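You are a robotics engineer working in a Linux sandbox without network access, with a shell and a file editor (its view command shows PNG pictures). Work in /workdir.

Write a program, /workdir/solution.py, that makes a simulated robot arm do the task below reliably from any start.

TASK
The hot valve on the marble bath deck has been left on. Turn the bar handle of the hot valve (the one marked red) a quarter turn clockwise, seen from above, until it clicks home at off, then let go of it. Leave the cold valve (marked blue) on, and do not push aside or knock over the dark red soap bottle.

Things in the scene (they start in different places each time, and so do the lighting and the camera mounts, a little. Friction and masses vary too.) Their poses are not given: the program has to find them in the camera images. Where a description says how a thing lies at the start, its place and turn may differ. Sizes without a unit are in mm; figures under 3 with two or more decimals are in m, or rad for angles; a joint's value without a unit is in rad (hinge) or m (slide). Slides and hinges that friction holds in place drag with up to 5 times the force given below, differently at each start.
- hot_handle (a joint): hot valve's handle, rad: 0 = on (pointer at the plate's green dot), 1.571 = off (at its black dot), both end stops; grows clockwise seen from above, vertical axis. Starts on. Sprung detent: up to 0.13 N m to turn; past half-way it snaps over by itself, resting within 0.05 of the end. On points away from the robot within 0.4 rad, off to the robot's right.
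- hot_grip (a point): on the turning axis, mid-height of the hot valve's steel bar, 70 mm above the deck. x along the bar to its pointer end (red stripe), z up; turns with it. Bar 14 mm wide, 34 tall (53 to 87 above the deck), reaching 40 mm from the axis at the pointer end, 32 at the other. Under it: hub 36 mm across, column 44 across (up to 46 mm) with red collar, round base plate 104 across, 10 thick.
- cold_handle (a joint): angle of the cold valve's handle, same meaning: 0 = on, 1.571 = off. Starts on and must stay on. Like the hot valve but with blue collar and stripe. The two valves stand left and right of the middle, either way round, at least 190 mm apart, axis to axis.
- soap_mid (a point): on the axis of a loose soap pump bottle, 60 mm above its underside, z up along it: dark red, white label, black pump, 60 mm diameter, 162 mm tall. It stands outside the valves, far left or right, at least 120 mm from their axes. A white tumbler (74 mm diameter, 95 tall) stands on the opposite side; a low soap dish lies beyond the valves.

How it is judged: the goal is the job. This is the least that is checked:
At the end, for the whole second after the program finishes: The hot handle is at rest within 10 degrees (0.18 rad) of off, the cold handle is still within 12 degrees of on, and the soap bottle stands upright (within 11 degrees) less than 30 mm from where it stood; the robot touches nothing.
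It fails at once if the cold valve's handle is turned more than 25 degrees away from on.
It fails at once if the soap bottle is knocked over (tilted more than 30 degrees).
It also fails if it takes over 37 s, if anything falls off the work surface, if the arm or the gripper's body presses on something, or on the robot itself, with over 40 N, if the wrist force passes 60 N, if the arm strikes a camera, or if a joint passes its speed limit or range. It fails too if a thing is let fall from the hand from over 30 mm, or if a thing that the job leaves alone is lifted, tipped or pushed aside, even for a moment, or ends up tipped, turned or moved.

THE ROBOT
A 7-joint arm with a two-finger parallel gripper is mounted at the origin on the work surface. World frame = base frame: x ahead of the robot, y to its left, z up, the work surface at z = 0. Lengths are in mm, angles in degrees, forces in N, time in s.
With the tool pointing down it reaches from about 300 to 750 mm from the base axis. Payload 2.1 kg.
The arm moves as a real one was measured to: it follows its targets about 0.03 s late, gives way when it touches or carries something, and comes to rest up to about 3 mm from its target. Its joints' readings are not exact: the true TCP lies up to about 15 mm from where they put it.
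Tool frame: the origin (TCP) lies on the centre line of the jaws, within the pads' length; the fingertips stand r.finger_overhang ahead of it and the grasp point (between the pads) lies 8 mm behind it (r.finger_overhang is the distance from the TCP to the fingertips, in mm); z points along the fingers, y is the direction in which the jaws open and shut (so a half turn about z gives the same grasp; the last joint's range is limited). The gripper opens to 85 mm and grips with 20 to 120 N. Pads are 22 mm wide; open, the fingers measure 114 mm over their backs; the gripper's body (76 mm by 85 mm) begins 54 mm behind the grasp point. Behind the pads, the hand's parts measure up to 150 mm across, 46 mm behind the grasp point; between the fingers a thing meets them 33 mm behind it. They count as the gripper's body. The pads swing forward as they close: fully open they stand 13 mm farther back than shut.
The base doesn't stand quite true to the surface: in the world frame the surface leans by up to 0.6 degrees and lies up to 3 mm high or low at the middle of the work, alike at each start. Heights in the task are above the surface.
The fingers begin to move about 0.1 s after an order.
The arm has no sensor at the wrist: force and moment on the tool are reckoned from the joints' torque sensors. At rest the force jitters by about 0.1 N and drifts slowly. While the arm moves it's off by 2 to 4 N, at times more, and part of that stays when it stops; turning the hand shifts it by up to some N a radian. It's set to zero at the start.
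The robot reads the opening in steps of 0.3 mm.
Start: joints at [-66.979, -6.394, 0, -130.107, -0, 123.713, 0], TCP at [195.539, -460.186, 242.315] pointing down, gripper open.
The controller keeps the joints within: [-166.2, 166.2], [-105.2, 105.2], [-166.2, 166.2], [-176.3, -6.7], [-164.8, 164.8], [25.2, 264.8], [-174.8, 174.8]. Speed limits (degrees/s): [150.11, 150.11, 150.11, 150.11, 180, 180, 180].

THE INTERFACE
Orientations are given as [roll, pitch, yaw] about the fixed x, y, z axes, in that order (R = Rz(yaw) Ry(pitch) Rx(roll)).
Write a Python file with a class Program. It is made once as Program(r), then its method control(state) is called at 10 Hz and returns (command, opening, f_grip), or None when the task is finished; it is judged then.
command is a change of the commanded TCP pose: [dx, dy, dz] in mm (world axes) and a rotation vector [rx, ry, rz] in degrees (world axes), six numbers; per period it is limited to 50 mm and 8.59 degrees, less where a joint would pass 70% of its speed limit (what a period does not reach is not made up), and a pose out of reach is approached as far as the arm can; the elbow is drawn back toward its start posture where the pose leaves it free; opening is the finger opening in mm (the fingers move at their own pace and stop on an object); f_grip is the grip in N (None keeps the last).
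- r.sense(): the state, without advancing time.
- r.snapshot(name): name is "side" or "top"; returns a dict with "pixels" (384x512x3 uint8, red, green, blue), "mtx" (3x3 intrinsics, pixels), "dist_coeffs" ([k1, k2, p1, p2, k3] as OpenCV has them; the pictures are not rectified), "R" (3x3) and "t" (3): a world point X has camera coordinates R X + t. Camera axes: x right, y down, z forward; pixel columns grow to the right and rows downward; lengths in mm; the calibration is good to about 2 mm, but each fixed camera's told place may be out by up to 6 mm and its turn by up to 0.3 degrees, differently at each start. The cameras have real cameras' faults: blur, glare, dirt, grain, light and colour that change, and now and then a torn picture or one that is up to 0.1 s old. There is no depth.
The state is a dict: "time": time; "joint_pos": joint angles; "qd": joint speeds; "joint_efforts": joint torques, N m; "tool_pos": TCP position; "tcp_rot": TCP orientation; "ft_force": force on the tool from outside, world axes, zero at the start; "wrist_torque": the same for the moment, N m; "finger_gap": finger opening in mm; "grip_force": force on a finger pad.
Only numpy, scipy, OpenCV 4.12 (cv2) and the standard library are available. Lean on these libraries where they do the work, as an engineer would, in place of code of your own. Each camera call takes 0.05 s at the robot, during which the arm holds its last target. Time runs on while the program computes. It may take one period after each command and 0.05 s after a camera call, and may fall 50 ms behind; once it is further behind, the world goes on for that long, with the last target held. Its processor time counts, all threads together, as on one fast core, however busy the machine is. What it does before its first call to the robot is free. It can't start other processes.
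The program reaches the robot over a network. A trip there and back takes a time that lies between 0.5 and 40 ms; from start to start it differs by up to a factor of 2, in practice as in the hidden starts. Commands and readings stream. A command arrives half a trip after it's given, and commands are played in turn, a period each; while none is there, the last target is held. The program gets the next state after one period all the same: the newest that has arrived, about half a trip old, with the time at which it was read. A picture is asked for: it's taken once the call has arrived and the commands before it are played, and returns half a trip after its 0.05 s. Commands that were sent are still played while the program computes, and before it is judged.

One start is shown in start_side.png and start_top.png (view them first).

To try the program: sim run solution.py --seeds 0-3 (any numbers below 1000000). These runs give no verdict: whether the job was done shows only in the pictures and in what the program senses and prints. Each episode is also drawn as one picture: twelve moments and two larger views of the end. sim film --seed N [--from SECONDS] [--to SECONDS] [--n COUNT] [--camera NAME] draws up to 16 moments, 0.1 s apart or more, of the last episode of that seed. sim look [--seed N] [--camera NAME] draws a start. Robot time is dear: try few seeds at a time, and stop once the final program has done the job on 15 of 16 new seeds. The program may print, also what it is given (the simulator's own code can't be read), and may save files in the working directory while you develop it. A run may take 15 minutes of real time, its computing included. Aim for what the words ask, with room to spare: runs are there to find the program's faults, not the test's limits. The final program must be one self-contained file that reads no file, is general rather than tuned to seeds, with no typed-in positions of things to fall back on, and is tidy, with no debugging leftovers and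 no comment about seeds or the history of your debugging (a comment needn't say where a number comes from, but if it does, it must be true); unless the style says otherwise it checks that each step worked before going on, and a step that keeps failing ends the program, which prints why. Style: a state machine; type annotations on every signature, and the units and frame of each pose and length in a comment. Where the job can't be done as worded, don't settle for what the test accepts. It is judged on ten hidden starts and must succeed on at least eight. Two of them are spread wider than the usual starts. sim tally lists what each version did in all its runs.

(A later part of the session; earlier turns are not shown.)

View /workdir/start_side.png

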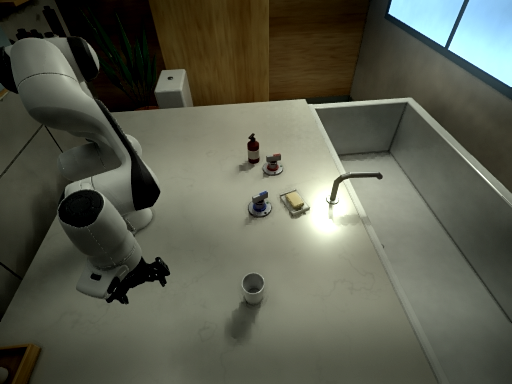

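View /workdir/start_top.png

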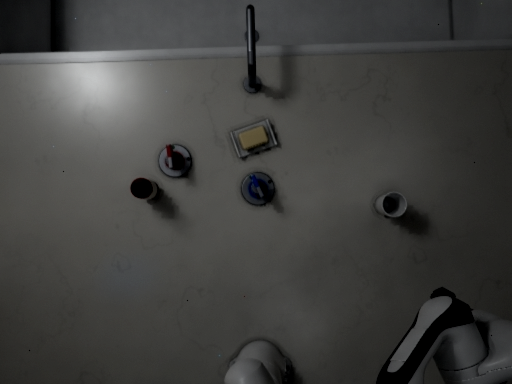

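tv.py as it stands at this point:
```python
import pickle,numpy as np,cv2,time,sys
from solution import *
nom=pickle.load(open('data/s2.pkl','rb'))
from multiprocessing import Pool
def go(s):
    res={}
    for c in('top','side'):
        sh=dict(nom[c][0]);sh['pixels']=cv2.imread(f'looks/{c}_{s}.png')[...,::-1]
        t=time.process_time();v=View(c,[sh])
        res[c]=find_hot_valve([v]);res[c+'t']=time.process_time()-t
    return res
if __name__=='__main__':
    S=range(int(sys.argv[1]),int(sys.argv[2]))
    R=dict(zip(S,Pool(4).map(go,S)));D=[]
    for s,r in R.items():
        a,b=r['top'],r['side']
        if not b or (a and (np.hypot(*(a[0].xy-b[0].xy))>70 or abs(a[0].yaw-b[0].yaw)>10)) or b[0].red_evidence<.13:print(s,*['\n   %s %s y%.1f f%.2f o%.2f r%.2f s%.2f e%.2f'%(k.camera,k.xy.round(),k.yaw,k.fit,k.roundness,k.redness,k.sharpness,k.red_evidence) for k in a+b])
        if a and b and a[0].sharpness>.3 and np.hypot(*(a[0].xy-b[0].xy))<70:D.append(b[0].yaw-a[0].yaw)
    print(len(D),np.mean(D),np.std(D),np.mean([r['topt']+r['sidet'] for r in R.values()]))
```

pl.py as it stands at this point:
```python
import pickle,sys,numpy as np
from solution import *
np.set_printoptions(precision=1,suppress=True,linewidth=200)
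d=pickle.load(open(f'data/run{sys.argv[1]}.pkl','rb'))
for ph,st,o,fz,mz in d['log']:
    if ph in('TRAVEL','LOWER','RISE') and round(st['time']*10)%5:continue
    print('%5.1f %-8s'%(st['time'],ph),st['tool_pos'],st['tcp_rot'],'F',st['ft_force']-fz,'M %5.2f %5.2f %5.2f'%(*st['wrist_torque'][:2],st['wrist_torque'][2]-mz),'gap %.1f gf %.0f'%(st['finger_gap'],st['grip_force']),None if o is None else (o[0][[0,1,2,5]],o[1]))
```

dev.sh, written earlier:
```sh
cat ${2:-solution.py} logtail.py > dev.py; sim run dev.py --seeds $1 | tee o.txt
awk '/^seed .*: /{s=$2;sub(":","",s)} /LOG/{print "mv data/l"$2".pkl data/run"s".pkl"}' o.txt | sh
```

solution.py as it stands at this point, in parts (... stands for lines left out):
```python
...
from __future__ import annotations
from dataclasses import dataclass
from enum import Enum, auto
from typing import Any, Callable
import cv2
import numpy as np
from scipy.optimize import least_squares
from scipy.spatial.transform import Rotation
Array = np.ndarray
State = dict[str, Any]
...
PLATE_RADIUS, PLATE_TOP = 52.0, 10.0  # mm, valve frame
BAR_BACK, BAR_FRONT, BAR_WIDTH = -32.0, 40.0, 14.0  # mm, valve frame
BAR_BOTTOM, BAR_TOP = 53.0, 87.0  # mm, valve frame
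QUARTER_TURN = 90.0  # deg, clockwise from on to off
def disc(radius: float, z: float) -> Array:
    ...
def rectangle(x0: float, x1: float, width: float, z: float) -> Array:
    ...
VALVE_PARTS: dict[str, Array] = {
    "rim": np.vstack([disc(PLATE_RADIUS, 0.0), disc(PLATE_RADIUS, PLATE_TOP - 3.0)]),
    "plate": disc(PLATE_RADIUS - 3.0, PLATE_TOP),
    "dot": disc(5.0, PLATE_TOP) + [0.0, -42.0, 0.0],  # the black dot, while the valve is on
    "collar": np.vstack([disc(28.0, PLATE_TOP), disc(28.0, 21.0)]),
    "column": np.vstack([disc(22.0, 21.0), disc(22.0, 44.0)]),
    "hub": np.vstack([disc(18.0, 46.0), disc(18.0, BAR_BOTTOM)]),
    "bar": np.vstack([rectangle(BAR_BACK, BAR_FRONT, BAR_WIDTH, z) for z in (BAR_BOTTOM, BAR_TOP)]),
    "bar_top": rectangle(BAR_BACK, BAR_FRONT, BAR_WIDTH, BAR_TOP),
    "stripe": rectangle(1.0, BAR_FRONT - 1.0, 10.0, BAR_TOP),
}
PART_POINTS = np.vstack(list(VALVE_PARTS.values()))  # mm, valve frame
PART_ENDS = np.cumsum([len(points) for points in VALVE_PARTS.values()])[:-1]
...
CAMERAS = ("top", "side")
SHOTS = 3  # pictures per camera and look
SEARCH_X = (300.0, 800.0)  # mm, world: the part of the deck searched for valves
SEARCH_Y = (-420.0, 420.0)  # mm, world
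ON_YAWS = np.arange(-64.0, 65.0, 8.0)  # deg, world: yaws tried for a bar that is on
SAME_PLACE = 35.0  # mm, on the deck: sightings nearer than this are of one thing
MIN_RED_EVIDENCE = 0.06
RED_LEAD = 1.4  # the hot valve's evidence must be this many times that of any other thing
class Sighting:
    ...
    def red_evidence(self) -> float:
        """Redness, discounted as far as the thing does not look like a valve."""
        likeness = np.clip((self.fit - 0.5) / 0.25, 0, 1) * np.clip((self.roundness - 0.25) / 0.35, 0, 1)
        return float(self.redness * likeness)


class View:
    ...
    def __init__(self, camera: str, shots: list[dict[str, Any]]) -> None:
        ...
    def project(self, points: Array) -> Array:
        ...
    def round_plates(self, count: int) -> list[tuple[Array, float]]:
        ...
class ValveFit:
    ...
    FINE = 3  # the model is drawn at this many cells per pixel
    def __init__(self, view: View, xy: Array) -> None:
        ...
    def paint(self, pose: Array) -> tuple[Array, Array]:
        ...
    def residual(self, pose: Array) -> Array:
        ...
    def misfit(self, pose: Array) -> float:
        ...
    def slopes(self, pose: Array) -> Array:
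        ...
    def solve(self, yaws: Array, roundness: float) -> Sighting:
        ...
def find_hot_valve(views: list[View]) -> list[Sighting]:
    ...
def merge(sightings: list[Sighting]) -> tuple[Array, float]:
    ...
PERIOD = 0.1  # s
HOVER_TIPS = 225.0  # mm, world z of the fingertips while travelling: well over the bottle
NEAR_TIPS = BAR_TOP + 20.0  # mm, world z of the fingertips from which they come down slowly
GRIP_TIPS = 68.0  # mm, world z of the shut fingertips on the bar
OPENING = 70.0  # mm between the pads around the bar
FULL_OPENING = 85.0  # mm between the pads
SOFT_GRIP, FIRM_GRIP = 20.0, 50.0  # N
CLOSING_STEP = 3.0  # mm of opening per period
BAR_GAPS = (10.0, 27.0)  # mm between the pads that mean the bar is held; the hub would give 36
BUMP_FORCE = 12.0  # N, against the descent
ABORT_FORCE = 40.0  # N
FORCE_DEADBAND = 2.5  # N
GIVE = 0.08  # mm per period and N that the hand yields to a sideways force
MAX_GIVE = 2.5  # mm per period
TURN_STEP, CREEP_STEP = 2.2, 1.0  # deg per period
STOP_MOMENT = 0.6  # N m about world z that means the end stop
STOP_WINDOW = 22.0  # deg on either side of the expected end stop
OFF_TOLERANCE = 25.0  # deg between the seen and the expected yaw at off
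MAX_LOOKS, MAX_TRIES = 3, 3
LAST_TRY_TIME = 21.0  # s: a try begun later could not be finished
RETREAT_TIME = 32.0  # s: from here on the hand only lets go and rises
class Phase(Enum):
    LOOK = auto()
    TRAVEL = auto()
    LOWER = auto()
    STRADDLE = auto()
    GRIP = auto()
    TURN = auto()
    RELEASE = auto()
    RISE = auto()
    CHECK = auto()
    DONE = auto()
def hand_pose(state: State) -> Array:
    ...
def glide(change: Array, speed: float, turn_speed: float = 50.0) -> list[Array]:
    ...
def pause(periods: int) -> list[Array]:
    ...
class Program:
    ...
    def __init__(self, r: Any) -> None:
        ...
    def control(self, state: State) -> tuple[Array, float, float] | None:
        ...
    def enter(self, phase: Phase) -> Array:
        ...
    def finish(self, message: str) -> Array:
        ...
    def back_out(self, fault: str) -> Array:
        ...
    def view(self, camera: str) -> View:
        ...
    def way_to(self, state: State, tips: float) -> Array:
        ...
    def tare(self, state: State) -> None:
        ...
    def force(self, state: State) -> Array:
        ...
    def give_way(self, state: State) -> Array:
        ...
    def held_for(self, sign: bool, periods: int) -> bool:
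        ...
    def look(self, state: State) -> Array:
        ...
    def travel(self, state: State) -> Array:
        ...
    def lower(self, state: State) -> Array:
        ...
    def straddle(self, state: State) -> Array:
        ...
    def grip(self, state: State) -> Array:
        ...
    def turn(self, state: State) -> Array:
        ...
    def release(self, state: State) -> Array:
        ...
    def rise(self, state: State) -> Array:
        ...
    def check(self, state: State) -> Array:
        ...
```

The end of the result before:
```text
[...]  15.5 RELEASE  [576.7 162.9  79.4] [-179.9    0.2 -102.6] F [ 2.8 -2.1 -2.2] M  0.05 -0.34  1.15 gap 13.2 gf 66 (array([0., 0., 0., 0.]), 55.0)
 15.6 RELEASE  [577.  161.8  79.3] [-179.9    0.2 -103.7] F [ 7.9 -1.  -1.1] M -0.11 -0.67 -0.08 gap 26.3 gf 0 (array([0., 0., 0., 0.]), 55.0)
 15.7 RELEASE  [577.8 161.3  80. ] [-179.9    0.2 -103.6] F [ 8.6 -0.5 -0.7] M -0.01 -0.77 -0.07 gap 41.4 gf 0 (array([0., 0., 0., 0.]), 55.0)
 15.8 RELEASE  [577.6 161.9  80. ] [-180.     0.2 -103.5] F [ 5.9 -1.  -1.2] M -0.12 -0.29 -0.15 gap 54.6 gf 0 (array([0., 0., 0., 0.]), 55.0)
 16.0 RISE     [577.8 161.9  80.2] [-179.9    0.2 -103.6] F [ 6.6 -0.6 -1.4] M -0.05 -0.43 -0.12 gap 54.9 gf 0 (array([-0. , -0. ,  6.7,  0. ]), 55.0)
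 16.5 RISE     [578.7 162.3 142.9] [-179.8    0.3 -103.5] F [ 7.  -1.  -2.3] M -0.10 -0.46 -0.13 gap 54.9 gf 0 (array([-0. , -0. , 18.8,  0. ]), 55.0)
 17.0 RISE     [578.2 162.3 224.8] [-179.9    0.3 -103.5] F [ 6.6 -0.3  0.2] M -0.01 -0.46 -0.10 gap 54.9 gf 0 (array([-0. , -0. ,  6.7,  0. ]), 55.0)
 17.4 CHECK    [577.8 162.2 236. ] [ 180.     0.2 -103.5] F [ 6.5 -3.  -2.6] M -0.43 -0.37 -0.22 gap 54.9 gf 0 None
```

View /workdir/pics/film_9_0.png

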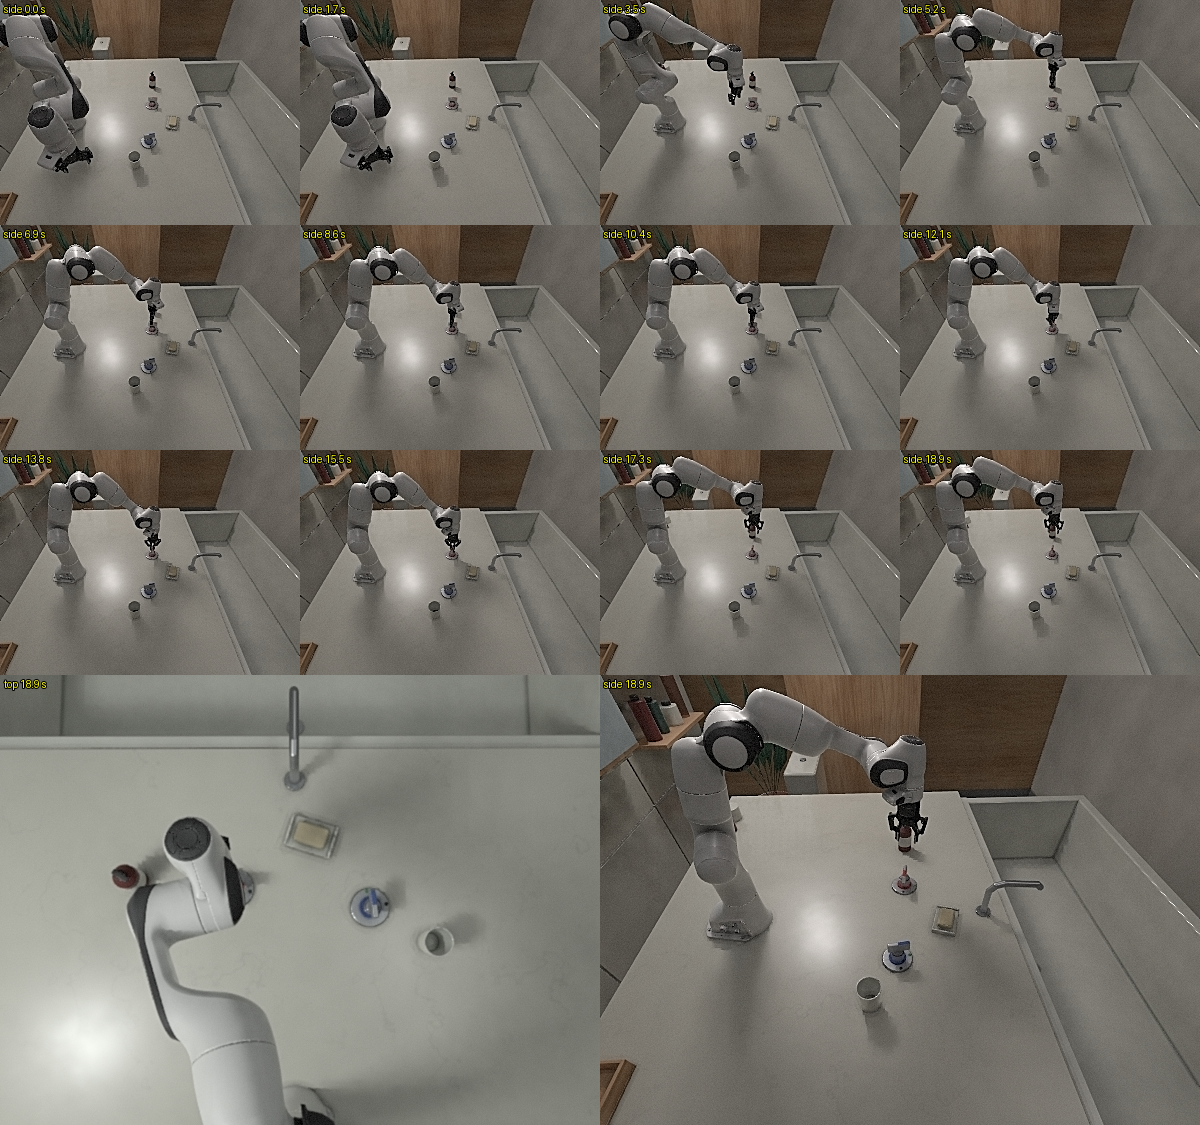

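```bash
cd /workdir; python3 - <<'E'
s=open('solution.py').read()
s=s.replace('''        likeness = np.clip((self.fit - 0.5) / 0.25, 0, 1) * np.clip((self.roundness - 0.25) / 0.35, 0, 1)
        return float(self.redness * likeness)''','''        likeness = np.clip((self.fit - 0.55) / 0.2, 0, 1) * np.clip((self.roundness - 0.25) / 0.35, 0, 1)
        return float(self.redness * likeness) if abs(self.yaw) < ON_YAWS[-1] else 0.0''').replace("does not look like a valve.","does not look like a valve that is on.")
open('solution.py','w').write(s)
E
OMP_NUM_THREADS=1 OPENBLAS_NUM_THREADS=1 python3 tv.py 100 200; for s in 129 133 175 176 197; do bash dev.sh $s; done
cat > sm.py <<'E'
import pickle,sys,numpy as np
np.set_printoptions(precision=1,suppress=True,linewidth=200)
for s in sys.argv[1:]:
    d=pickle.load(open(f'data/run{s}.pkl','rb'));L=d['log']
    g=[l for l in L if l[0]=='GRIP'];t=[l for l in L if l[0]=='TURN']
    if not t:continue
    pk=lambda X:max(np.linalg.norm(l[1]['ft_force']-l[3]) for l in X)
    print(s,'grip shift',g[-1][1]['tool_pos']-g[0][1]['tool_pos'],'turn shift',t[-1][1]['tool_pos']-t[0][1]['tool_pos'],'F grip %.0f turn %.0f'%(pk(g),pk(t)),'Mmax before stop %.2f'%max(l[1]['wrist_torque'][2]-l[4] for l in t[:-6]),'gap',g[-1][1]['finger_gap'])
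E
python3 sm.py 129 133 175 176 197
```

```text
129 
   side [ 522. -183.] y0.9 f0.86 o0.55 r0.13 s0.58 e0.11
143 
   top [470. 331.] y-42.3 f0.76 o0.47 r0.12 s0.43 e0.08 
   side [533. 158.] y-5.0 f0.87 o0.76 r0.53 s0.44 e0.53
190 
   side [570. 141.] y-5.7 f0.68 o0.89 r0.17 s0.16 e0.12
71 -1.2260138600886268 3.7310399705477373 1.1838447792400002
seed 129: ran (17.79 s, 1.23 s of it while the program computed)
  peaks (forces smoothed over 0.04 s; joint_speed as a share of its limit): {'wrist_N': 11.01, 'joint_speed': 0.15}
  printed:
       side [ 533.  -201.3] y1.9 f0.87 o0.53 r0.14 s0.68
    Hot valve at [ 533. -201.] mm, yaw 2 deg, seen by side.
    End stop felt after 89 deg.
    Done: the bar is seen 2 deg from the expected off.
    LOG 322762
seed 129 drawn, picture: /workdir/pics/film_10_129.png
1 run
seed 133: ran (18.92 s, 0.44 s of it while the program computed)
  peaks (forces smoothed over 0.04 s; joint_speed as a share of its limit): {'wrist_N': 15.01, 'joint_speed': 0.26}
  printed:
       side [463.2 186.9] y34.8 f0.69 o0.50 r0.48 s0.26
    Hot valve at [463. 187.] mm, yaw 35 deg, seen by side.
    End stop felt after 91 deg.
    Done: the bar is seen -6 deg from the expected off.
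    LOG 271744
seed 133 drawn, picture: /workdir/pics/film_11_133.png
1 run
seed 175: ran (17.4 s, 1.23 s of it while the program computed)
  peaks (forces smoothed over 0.04 s; joint_speed as a share of its limit): {'wrist_N': 10.85, 'joint_speed': 0.15}
  printed:
       top [ 476.1 -221.6] y-46.5 f0.80 o0.68 r0.53 s1.06
       side [ 480.8 -213.3] y-46.9 f0.86 o0.63 r0.30 s0.95
    Hot valve at [ 477. -219.] mm, yaw -47 deg, seen by top and side.
    End stop felt after 89 deg.
    Done: the bar is seen 3 deg from the expected off.
    LOG 112226
seed 175 drawn, picture: /workdir/pics/film_12_175.png
1 run
seed 176: ran (19.08 s, 1.21 s of it while the program computed)
  peaks (forces smoothed over 0.04 s; joint_speed as a share of its limit): {'wrist_N': 5.34, 'joint_speed': 0.22}
  printed:
       side [595.7 213.4] y53.6 f0.88 o0.77 r0.66 s1.39
       top [595.6 212.1] y49.7 f0.78 o0.68 r0.53 s1.08
    Hot valve at [596. 213.] mm, yaw 51 deg, seen by side and top.
    End stop felt after 87 deg.
    Done: the bar is seen -8 deg from the expected off.
    LOG 303282
seed 176 drawn, picture: /workdir/pics/film_13_176.png
1 run
seed 197: ran (19.01 s, 1.13 s of it while the program computed)
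  peaks (forces smoothed over 0.04 s; joint_speed as a share of its limit): {'wrist_N': 8.34, 'joint_speed': 0.28}
  printed:
       top [675.4 204.6] y-7.3 f0.83 o0.56 r0.54 s1.25
       side [687.8 208.7] y-1.9 f0.86 o0.67 r0.47 s0.42
    Hot valve at [676. 205.] mm, yaw -7 deg, seen by top and side.
    End stop felt after 87 deg.
    Done: the bar is seen 5 deg from the expected off.
    LOG 252634
seed 197 drawn, picture: /workdir/pics/film_14_197.png
1 run
129 grip shift [0.9 4.5 0. ] turn shift [8.  9.4 0. ] F grip 5 turn 8 Mmax before stop 0.53 gap 13.999999999999998
133 grip shift [-6.9 12.   1.1] turn shift [ 3.1 18.6 -0. ] F grip 17 turn 11 Mmax before stop 0.64 gap 13.719999999999999
175 grip shift [4.  5.7 0.2] turn shift [6.7 0.4 0.1] F grip 11 turn 8 Mmax before stop 0.43 gap 13.719999999999999
176 grip shift [-0.2  0.6 -0.5] turn shift [-1.2  9.2  0. ] F grip 2 turn 9 Mmax before stop 0.54 gap 14.559999999999999
197 grip shift [0.  3.7 0.1] turn shift [11.3 10.2  0.2] F grip 4 turn 9 Mmax before stop 0.23 gap 13.719999999999999
```

```bash
cd /workdir; python3 pl.py 133 | grep -E "GRIP|TURN|RELEASE" | tail -85 | cut -c1-170; sim tally; sim film --seed 175 --from 5 --to 15 --n 6 --camera side
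```

View /workdir/pics/film_12_175.png

```text
  7.5 GRIP     [463.4 186.4  79.9] [179.9   0.1  34.7] F [ 0.1 -0.3  0.4] M -0.54  0.07  0.01 gap 70.0 gf 0 (array([ 0., -0.,  0.,  0.]), 64.0)
  7.6 GRIP     [463.4 186.5  79.9] [179.9   0.1  34.7] F [0.1 0.3 0. ] M -0.46  0.08  0.02 gap 66.9 gf 0 (array([0., 0., 0., 0.]), 61.0)
  7.7 GRIP     [463.4 186.5  79.8] [179.9   0.1  34.7] F [ 0.3  1.2 -0.5] M -0.35  0.07  0.07 gap 64.1 gf 0 (array([0., 0., 0., 0.]), 58.0)
  7.8 GRIP     [463.4 186.5  79.8] [179.9   0.1  34.6] F [ 0.1  1.5 -0.2] M -0.37  0.07  0.04 gap 61.0 gf 0 (array([0., 0., 0., 0.]), 55.0)
  7.9 GRIP     [463.4 186.5  79.8] [179.9   0.1  34.6] F [ 0.2  1.6 -0.1] M -0.38  0.07  0.05 gap 58.0 gf 0 (array([0., 0., 0., 0.]), 52.0)
  8.0 GRIP     [463.4 186.5  79.8] [179.9   0.1  34.6] F [ 0.1  1.8 -0.1] M -0.39  0.07  0.03 gap 54.9 gf 0 (array([0., 0., 0., 0.]), 49.0)
  8.1 GRIP     [463.4 186.5  79.7] [179.9   0.1  34.6] F [-0.1  2.   0.1] M -0.38  0.07  0.02 gap 52.1 gf 0 (array([-0.,  0.,  0.,  0.]), 46.0)
  8.2 GRIP     [463.4 186.5  79.7] [179.9   0.1  34.7] F [0.1 1.8 0.1] M -0.42  0.08  0.03 gap 49.0 gf 0 (array([0., 0., 0., 0.]), 43.0)
  8.3 GRIP     [463.4 186.5  79.7] [179.9   0.1  34.6] F [0.1 2.  0.4] M -0.42  0.07  0.04 gap 45.9 gf 0 (array([0., 0., 0., 0.]), 40.0)
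  8.4 GRIP     [463.1 187.1  79.7] [179.9   0.1  34.7] F [-0.1  2.7  1.1] M -0.49  0.07  0.03 gap 43.1 gf 0 (array([-0.,  0.,  0.,  0.]), 37.0)
  8.5 GRIP     [463.  187.4  79.7] [179.9   0.1  34.7] F [-0.8  3.7  1.2] M -0.07  0.35  0.05 gap 40.0 gf 1 (array([-0. ,  0.1,  0. ,  0. ]), 34.0)
  8.6 GRIP     [462.2 189.4  80.3] [-180.     0.1   34.7] F [ 0.3  0.9 -1.4] M -0.19  0.08  0.09 gap 37.0 gf 0 (array([0., 0., 0., 0.]), 31.0)
  8.7 GRIP     [461.7 190.1  80.4] [-179.9    0.1   34.7] F [ 1.1  2.3 -1.6] M -0.09  0.04  0.23 gap 33.9 gf 0 (array([0., 0., 0., 0.]), 28.0)
  8.8 GRIP     [461.1 191.2  80.7] [-179.8    0.1   34.7] F [-3.9  5.6  1.6] M  0.97  0.88 -0.16 gap 31.1 gf 3 (array([-0.2,  0.3,  0. ,  0. ]), 25.0)
  8.9 GRIP     [460.5 192.2  80.8] [-179.7    0.1   34.8] F [-9.1 13.3  5.2] M  3.07  2.40 -0.25 gap 28.0 gf 8 (array([-0.6,  0.9,  0. ,  0. ]), 25.0)
  9.0 GRIP     [459.8 193.5  80.9] [-179.7    0.1   34.8] F [-8.6 13.1  3.7] M  3.34  2.62 -0.03 gap 24.9 gf 8 (array([-0.6,  0.9,  0. ,  0. ]), 25.0)
  9.1 GRIP     [459.6 193.8  80.9] [-179.7    0.1   34.8] F [-5.4  6.4  3.2] M  1.23  1.35 -0.13 gap 24.9 gf 4 (array([-0.3,  0.4,  0. ,  0. ]), 22.0)
  9.2 GRIP     [459.6 193.8  80.8] [-179.7    0.1   34.8] F [-5.   5.4  4.1] M  0.83  1.23 -0.13 gap 24.9 gf 3 (array([-0.3,  0.3,  0. ,  0. ]), 19.0)
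  9.3 GRIP     [458.9 194.9  81. ] [-179.7    0.1   34.8] F [-8.5 10.8  6.1] M  2.63  2.46 -0.08 gap 22.1 gf 7 (array([-0.6,  0.7,  0. ,  0. ]), 19.0)
  9.4 GRIP     [458.1 196.1  81. ] [-179.7    0.1   34.8] F [-8.2 10.8  4.6] M  2.55  2.35 -0.06 gap 19.0 gf 7 (array([-0.5,  0.7,  0. ,  0. ]), 19.0)
  9.5 GRIP     [458.  196.3  81. ] [-179.7    0.1   34.8] F [-4.9  7.6  3.4] M  1.29  1.35 -0.04 gap 19.0 gf 4 (array([-0.3,  0.4,  0. ,  0. ]), 16.0)
  9.6 GRIP     [457.9 196.4  81. ] [-179.7    0.1   34.8] F [-4.7  7.2  4.1] M  1.02  1.26 -0.07 gap 19.0 gf 3 (array([-0.3,  0.4,  0. ,  0. ]), 13.0)
  9.7 GRIP     [457.2 197.4  81. ] [-179.7    0.1   34.8] F [-8.2 10.4  4.8] M  2.78  2.49 -0.02 gap 16.0 gf 7 (array([-0.5,  0.7,  0. ,  0. ]), 13.0)
  9.8 GRIP     [456.6 198.4  81.1] [-179.7    0.1   34.8] F [-4.   4.8  4.2] M  0.07  1.02  0.06 gap 13.7 gf 20 (array([-0.2,  0.2,  0. ,  0. ]), 10.0)
  9.9 GRIP     [456.6 198.3  81.1] [-179.7    0.1   34.8] F [-4.6  7.8  5. ] M  1.33  1.37  0.08 gap 13.7 gf 20 (array([-0.3,  0.5,  0. ,  0. ]), 10.0)
 10.0 GRIP     [456.5 198.3  81. ] [-179.7    0.1   34.8] F [-4.5  6.1  5.1] M  0.85  1.22  0.03 gap 13.7 gf 20 (array([-0.2,  0.3,  0. ,  0. ]), 7.0)
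 10.1 GRIP     [456.5 198.3  81. ] [-179.7    0.1   34.8] F [-3.9  5.6  4.9] M  0.84  1.19  0.09 gap 13.7 gf 20 (array([-0.2,  0.3,  0. ,  0. ]), 4.0)
 10.2 GRIP     [456.5 198.4  81.1] [-179.8    0.1   34.8] F [-3.4  5.   4.5] M  0.76  1.13  0.13 gap 13.7 gf 20 (array([-0.2,  0.2,  0. ,  0. ]), 1.0)
 10.3 GRIP     [456.5 198.4  81.1] [-179.8    0.1   34.8] F [-3.3  4.8  4.6] M  0.68  1.10  0.13 gap 13.7 gf 20 (array([0., 0., 0., 0.]), 0.0)
 10.4 TURN     [456.5 198.4  81.2] [-179.8    0.    34.8] F [-1.9  5.8  3.6] M  0.58  0.89  0.28 gap 12.9 gf 55 (array([-0.1,  0.3,  0. , -0.5]), 0.0)
 10.5 TURN     [456.5 198.4  81.2] [-179.8    0.    34.5] F [-2.3  5.   4.2] M  0.68  0.96  0.40 gap 12.9 gf 55 (array([-0.1,  0.2,  0. , -1. ]), 0.0)
 10.6 TURN     [456.4 198.6  81.2] [-179.8    0.    33.6] F [-4.5  5.5  5.3] M  0.59  1.24  0.23 gap 12.9 gf 55 (array([-0.2,  0.3,  0. , -1.5]), 0.0)
 10.7 TURN     [456.2 198.9  81.2] [-179.9    0.1   32.2] F [-5.2  5.1  4.1] M  0.80  1.28  0.16 gap 12.9 gf 55 (array([-0.3,  0.3,  0. , -2. ]), 0.0)
 10.8 TURN     [456.  199.3  81.2] [-179.8    0.1   30.3] F [-5.4  7.1  3.8] M  0.98  1.27  0.12 gap 12.9 gf 55 (array([-0.3,  0.4,  0. , -2.2]), 0.0)
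 10.9 TURN     [455.7 199.7  81.2] [-179.8    0.1   28.2] F [-3.2  6.3  4.4] M  0.89  1.15  0.44 gap 12.9 gf 55 (array([-0.2,  0.3,  0. , -2.2]), 0.0)
 11.0 TURN     [455.5 200.2  81.2] [-179.8    0.1   26. ] F [-5.3  4.9  3. ] M  1.08  1.23  0.20 gap 12.9 gf 55 (array([-0.3,  0.3,  0. , -2.2]), 0.0)
 11.1 TURN     [455.3 200.6  81.2] [-179.8    0.1   23.8] F [-4.3  6.9  4.5] M  1.01  1.18  0.31 gap 12.9 gf 55 (array([-0.2,  0.4,  0. , -2.2]), 0.0)
 11.2 TURN     [455.1 201.1  81.2] [-179.8    0.1   21.6] F [-3.8  6.8  2.8] M  1.29  1.07  0.37 gap 12.9 gf 55 (array([-0.2,  0.4,  0. , -2.2]), 0.0)
 11.3 TURN     [454.9 201.6  81.2] [-179.8    0.1   19.4] F [-2.3  8.1  3.5] M  1.26  0.99  0.54 gap 12.9 gf 55 (array([-0.1,  0.5,  0. , -2.2]), 0.0)
 11.4 TURN     [454.7 202.1  81.2] [-179.8    0.1   17.2] F [-2.5  6.9  1.5] M  1.47  0.91  0.53 gap 12.9 gf 55 (array([-0.1,  0.4,  0. , -2.2]), 0.0)
 11.5 TURN     [454.6 202.5  81.2] [-179.8    0.1   15. ] F [-4.3  5.6  1.4] M  1.43  0.95  0.32 gap 12.9 gf 55 (array([-0.2,  0.3,  0. , -2.2]), 0.0)
 11.6 TURN     [454.4 203.   81.2] [-179.8    0.1   12.8] F [-4.2  6.6  1.6] M  1.52  0.91  0.28 gap 12.9 gf 54 (array([-0.2,  0.4,  0. , -2.2]), 0.0)
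 11.7 TURN     [454.3 203.5  81.2] [-179.8    0.    10.6] F [-3.9  8.4  2. ] M  1.55  0.86  0.22 gap 12.9 gf 54 (array([-0.2,  0.5,  0. , -2.2]), 0.0)
 11.8 TURN     [454.2 204.   81.2] [-179.8    0.     8.4] F [-2.9  7.2  1.6] M  1.52  0.72  0.35 gap 12.9 gf 54 (array([-0.2,  0.4,  0. , -2.2]), 0.0)
 11.9 TURN     [454.1 204.5  81.2] [-179.7   -0.     6.2] F [-1.7  8.5 -1.2] M  1.89  0.45  0.39 gap 12.9 gf 54 (array([-0.1,  0.5,  0. , -2.2]), 0.0)
 12.0 TURN     [454.1 205.1  81.2] [-179.7   -0.     4. ] F [ 0.7  8.9 -0.8] M  1.87  0.31  0.64 gap 12.9 gf 54 (array([ 0. ,  0.5,  0. , -2.2]), 0.0)
 12.1 TURN     [454.  205.6  81.2] [-179.7   -0.1    1.8] F [-0.   8.  -1.2] M  1.94  0.29  0.58 gap 12.9 gf 54 (array([-0. ,  0.4,  0. , -2.2]), 0.0)
 12.2 TURN     [454.  206.1  81.2] [-179.7   -0.1   -0.4] F [-0.7 10.5 -0.1] M  1.98  0.35  0.31 gap 12.9 gf 54 (array([-0. ,  0.6,  0. , -2.1]), 0.0)
 12.3 TURN     [454.  206.6  81.2] [-179.7   -0.1   -2.6] F [0.6 8.6 0.3] M  1.84  0.28  0.55 gap 12.9 gf 54 (array([ 0. ,  0.5,  0. , -2.2]), 0.0)
 12.4 TURN     [454.1 207.1  81.2] [-179.7   -0.1   -4.8] F [-0.3  8.9 -0.3] M  1.96  0.29  0.44 gap 12.9 gf 54 (array([-0. ,  0.5,  0. , -2.2]), 0.0)
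 12.5 TURN     [454.1 207.6  81.2] [-179.6   -0.1   -7. ] F [-0.7  8.5 -1.6] M  2.09  0.17  0.43 gap 12.9 gf 54 (array([-0. ,  0.5,  0. , -2.2]), 0.0)
 12.6 TURN     [454.2 208.1  81.2] [-179.6   -0.1   -9.2] F [ 0.   8.5 -0.2] M  1.96  0.22  0.47 gap 12.9 gf 54 (array([ 0. ,  0.5,  0. , -2.2]), 0.0)
 12.7 TURN     [454.2 208.6  81.2] [-179.6   -0.1  -11.4] F [-0.6  9.1 -2.3] M  2.22  0.03  0.35 gap 12.9 gf 54 (array([-0. ,  0.5,  0. , -2.2]), 0.0)
 12.8 TURN     [454.4 209.1  81.2] [-179.6   -0.1  -13.6] F [ 0.2  8.4 -1.8] M  2.13 -0.01  0.47 gap 12.9 gf 54 (array([ 0. ,  0.5,  0. , -2.2]), 0.0)
 12.9 TURN     [454.5 209.6  81.2] [-179.6   -0.1  -15.8] F [0.6 8.9 0. ] M  2.01  0.12  0.45 gap 12.9 gf 54 (array([ 0. ,  0.5,  0. , -2.2]), 0.0)
 13.0 TURN     [454.6 210.1  81.2] [-179.6   -0.1  -18. ] F [ 1.4  8.5 -1.9] M  2.17 -0.14  0.55 gap 12.9 gf 54 (array([ 0.1,  0.5,  0. , -2.2]), 0.0)
 13.1 TURN     [454.8 210.6  81.2] [-179.6   -0.   -20.2] F [ 1.1  8.7 -1.7] M  2.16 -0.13  0.47 gap 12.9 gf 54 (array([ 0.1,  0.5,  0. , -2.2]), 0.0)
 13.2 TURN     [455.  211.1  81.2] [-179.5   -0.   -22.4] F [ 0.5  8.7 -2.3] M  2.22 -0.22  0.39 gap 12.9 gf 54 (array([ 0. ,  0.5,  0. , -2.2]), 0.0)
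 13.3 TURN     [455.2 211.6  81.1] [-179.5   -0.   -24.7] F [ 0.7 10.4 -0.9] M  2.17 -0.12  0.18 gap 12.9 gf 54 (array([ 0. ,  0.6,  0. , -2.1]), 0.0)
 13.4 TURN     [455.4 212.   81.1] [-179.5   -0.   -26.8] F [ 0.3  8.7 -1.4] M  2.10 -0.21  0.31 gap 12.9 gf 54 (array([ 0. ,  0.5,  0. , -2.2]), 0.0)
 13.5 TURN     [455.6 212.5  81.1] [-179.5   -0.   -29. ] F [ 1.7  9.2 -1.7] M  2.12 -0.37  0.33 gap 12.9 gf 54 (array([ 0.1,  0.5,  0. , -2.2]), 0.0)
 13.6 TURN     [455.8 212.9  81.1] [-179.5   -0.   -31.2] F [ 1.5  8.9 -1.9] M  2.12 -0.43  0.32 gap 12.9 gf 54 (array([ 0.1,  0.5,  0. , -2.2]), 0.0)
 13.7 TURN     [456.1 213.3  81.1] [-179.5   -0.   -33.4] F [ 1.6  8.6 -0.7] M  2.03 -0.35  0.34 gap 12.9 gf 54 (array([ 0.1,  0.5,  0. , -2.2]), 0.0)
 13.8 TURN     [456.4 213.8  81.1] [-179.5   -0.   -35.6] F [ 2.6  9.7 -0.9] M  2.06 -0.48  0.23 gap 12.9 gf 54 (array([ 0.2,  0.6,  0. , -2.2]), 0.0)
 13.9 TURN     [456.7 214.2  81.1] [-179.4   -0.   -37.8] F [ 2.8  8.1 -1.5] M  1.97 -0.59  0.41 gap 12.9 gf 54 (array([ 0.2,  0.5,  0. , -2.2]), 0.0)
 14.0 TURN     [457.  214.6  81.1] [-179.4   -0.   -40. ] F [ 1.4  8.1 -2.5] M  2.01 -0.73  0.34 gap 12.9 gf 54 (array([ 0.1,  0.5,  0. , -2.2]), 0.0)
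 14.1 TURN     [457.3 215.   81.1] [-179.4   -0.   -42.2] F [ 0.7  7.1 -3.5] M  1.99 -0.88  0.44 gap 12.9 gf 54 (array([ 0. ,  0.4,  0. , -2.2]), 0.0)
 14.2 TURN     [457.6 215.3  81.1] [-179.4   -0.   -44.4] F [ 4.4  8.4 -3.9] M  2.05 -1.18  0.41 gap 12.9 gf 54 (array([ 0.3,  0.5,  0. , -1. ]), 0.0)
 14.3 TURN     [457.8 215.5  81.1] [-179.4   -0.   -45.6] F [ 2.9  7.9 -1.3] M  1.80 -0.79  0.33 gap 12.9 gf 54 (array([ 0.2,  0.4,  0. , -1. ]), 0.0)
 14.4 TURN     [458.  215.7  81.1] [-179.4    0.   -46.6] F [ 1.7  6.4 -1.3] M  1.66 -0.69  0.45 gap 12.9 gf 54 (array([ 0.1,  0.3,  0. , -1. ]), 0.0)
 14.5 TURN     [458.2 215.9  81.1] [-179.4    0.   -47.6] F [ 1.8  6.3 -0.9] M  1.60 -0.68  0.44 gap 12.9 gf 54 (array([ 0.1,  0.3,  0. , -1. ]), 0.0)
 14.6 TURN     [458.4 216.   81.1] [-179.3    0.   -48.6] F [ 2.4  7.  -1.5] M  1.60 -0.81  0.36 gap 12.9 gf 54 (array([ 0.1,  0.4,  0. , -1. ]), 0.0)
 14.7 TURN     [458.5 216.2  81.1] [-179.3    0.   -49.6] F [ 2.7  5.8 -1.7] M  1.49 -0.87  0.49 gap 12.9 gf 54 (array([ 0.1,  0.3,  0. , -1. ]), 0.0)
 14.8 TURN     [458.7 216.3  81.1] [-179.3    0.   -50.6] F [ 3.1  5.7 -3.4] M  1.47 -1.12  0.49 gap 12.9 gf 54 (array([ 0.2,  0.3,  0. , -1. ]), 0.0)
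 14.9 TURN     [458.9 216.5  81.1] [-179.3    0.   -51.6] F [ 2.5  6.2 -1.9] M  1.42 -0.92  0.38 gap 12.9 gf 54 (array([ 0.1,  0.3,  0. , -1. ]), 0.0)
 15.0 TURN     [459.1 216.6  81.1] [-179.3    0.   -52.6] F [ 1.2  6.3 -2.2] M  1.38 -0.92  0.32 gap 12.9 gf 54 (array([ 0.1,  0.3,  0. , -1. ]), 0.0)
 15.1 TURN     [459.3 216.8  81.1] [-179.3    0.1  -53.6] F [ 1.9  5.1 -1.1] M  1.24 -0.83  0.48 gap 12.9 gf 54 (array([ 0.1,  0.2,  0. , -1. ]), 0.0)
 15.2 TURN     [459.4 216.9  81.1] [-179.3    0.1  -54.6] F [ 2.2  5.  -3.4] M  1.25 -1.18  0.48 gap 12.9 gf 54 (array([ 0.1,  0.2,  0. , -1. ]), 0.0)
 15.3 TURN     [459.6 217.   81.1] [-179.3    0.1  -55.5] F [ 1.4  5.2 -1.4] M  1.02 -0.94  0.64 gap 12.9 gf 54 (array([ 0.1,  0.2,  0. , -1. ]), 0.0)
 15.4 TURN     [459.6 217.   81.2] [-179.3    0.1  -56.2] F [ 1.6  4.5 -2.2] M  0.87 -1.09  1.20 gap 12.9 gf 55 (array([0., 0., 0., 0.]), 0.0)
 15.5 RELEASE  [459.6 217.   81.2] [-179.3    0.   -56.3] F [ 2.1  2.6 -2. ] M  0.78 -1.07  1.48 gap 12.9 gf 55 (array([0., 0., 0., 0.]), 55.0)
 15.6 RELEASE  [459.6 217.   81.2] [-179.3    0.   -56.3] F [ 2.   2.3 -2. ] M  0.73 -1.10  1.48 gap 12.9 gf 55 (array([0., 0., 0., 0.]), 55.0)
 15.7 RELEASE  [456.8 215.   79.7] [180.    0.1 -57. ] F [ 1.7  2.  -1.8] M -0.05  0.18  0.28 gap 26.3 gf 0 (array([0., 0., 0., 0.]), 55.0)
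 15.8 RELEASE  [456.9 214.3  79.6] [179.9   0.1 -57. ] F [ 2.6  2.7 -0.5] M  0.00  0.15  0.20 gap 41.2 gf 0 (array([0., 0., 0., 0.]), 55.0)
 15.9 RELEASE  [456.8 214.7  79.6] [179.9   0.1 -56.9] F [ 2.6  2.1 -1. ] M -0.01  0.11  0.31 gap 54.6 gf 0 (array([0., 0., 0., 0.]), 55.0)
version 1, cap.py: 3 runs, on seeds 0-2; peak wrist force 0 N, highest fall 0 mm, largest shift of a thing to be left alone 0 mm
version 2, cap.py: 5 runs, on seeds 106,112-113,116,129; peak wrist force 0 N, highest fall 0 mm, largest shift of a thing to be left alone 0 mm
version 3, dev.py: 1 runs, on seeds 0; peak wrist force 4 N, highest fall 0 mm, largest shift of a thing to be left alone 0 mm
version 4, dev.py: 5 runs, on seeds 129,133,175-176,197; peak wrist force 15 N, highest fall 0 mm, largest shift of a thing to be left alone 0 mm
The program as it stands hasn't run.
picture: /workdir/pics/part_0_175.png
```

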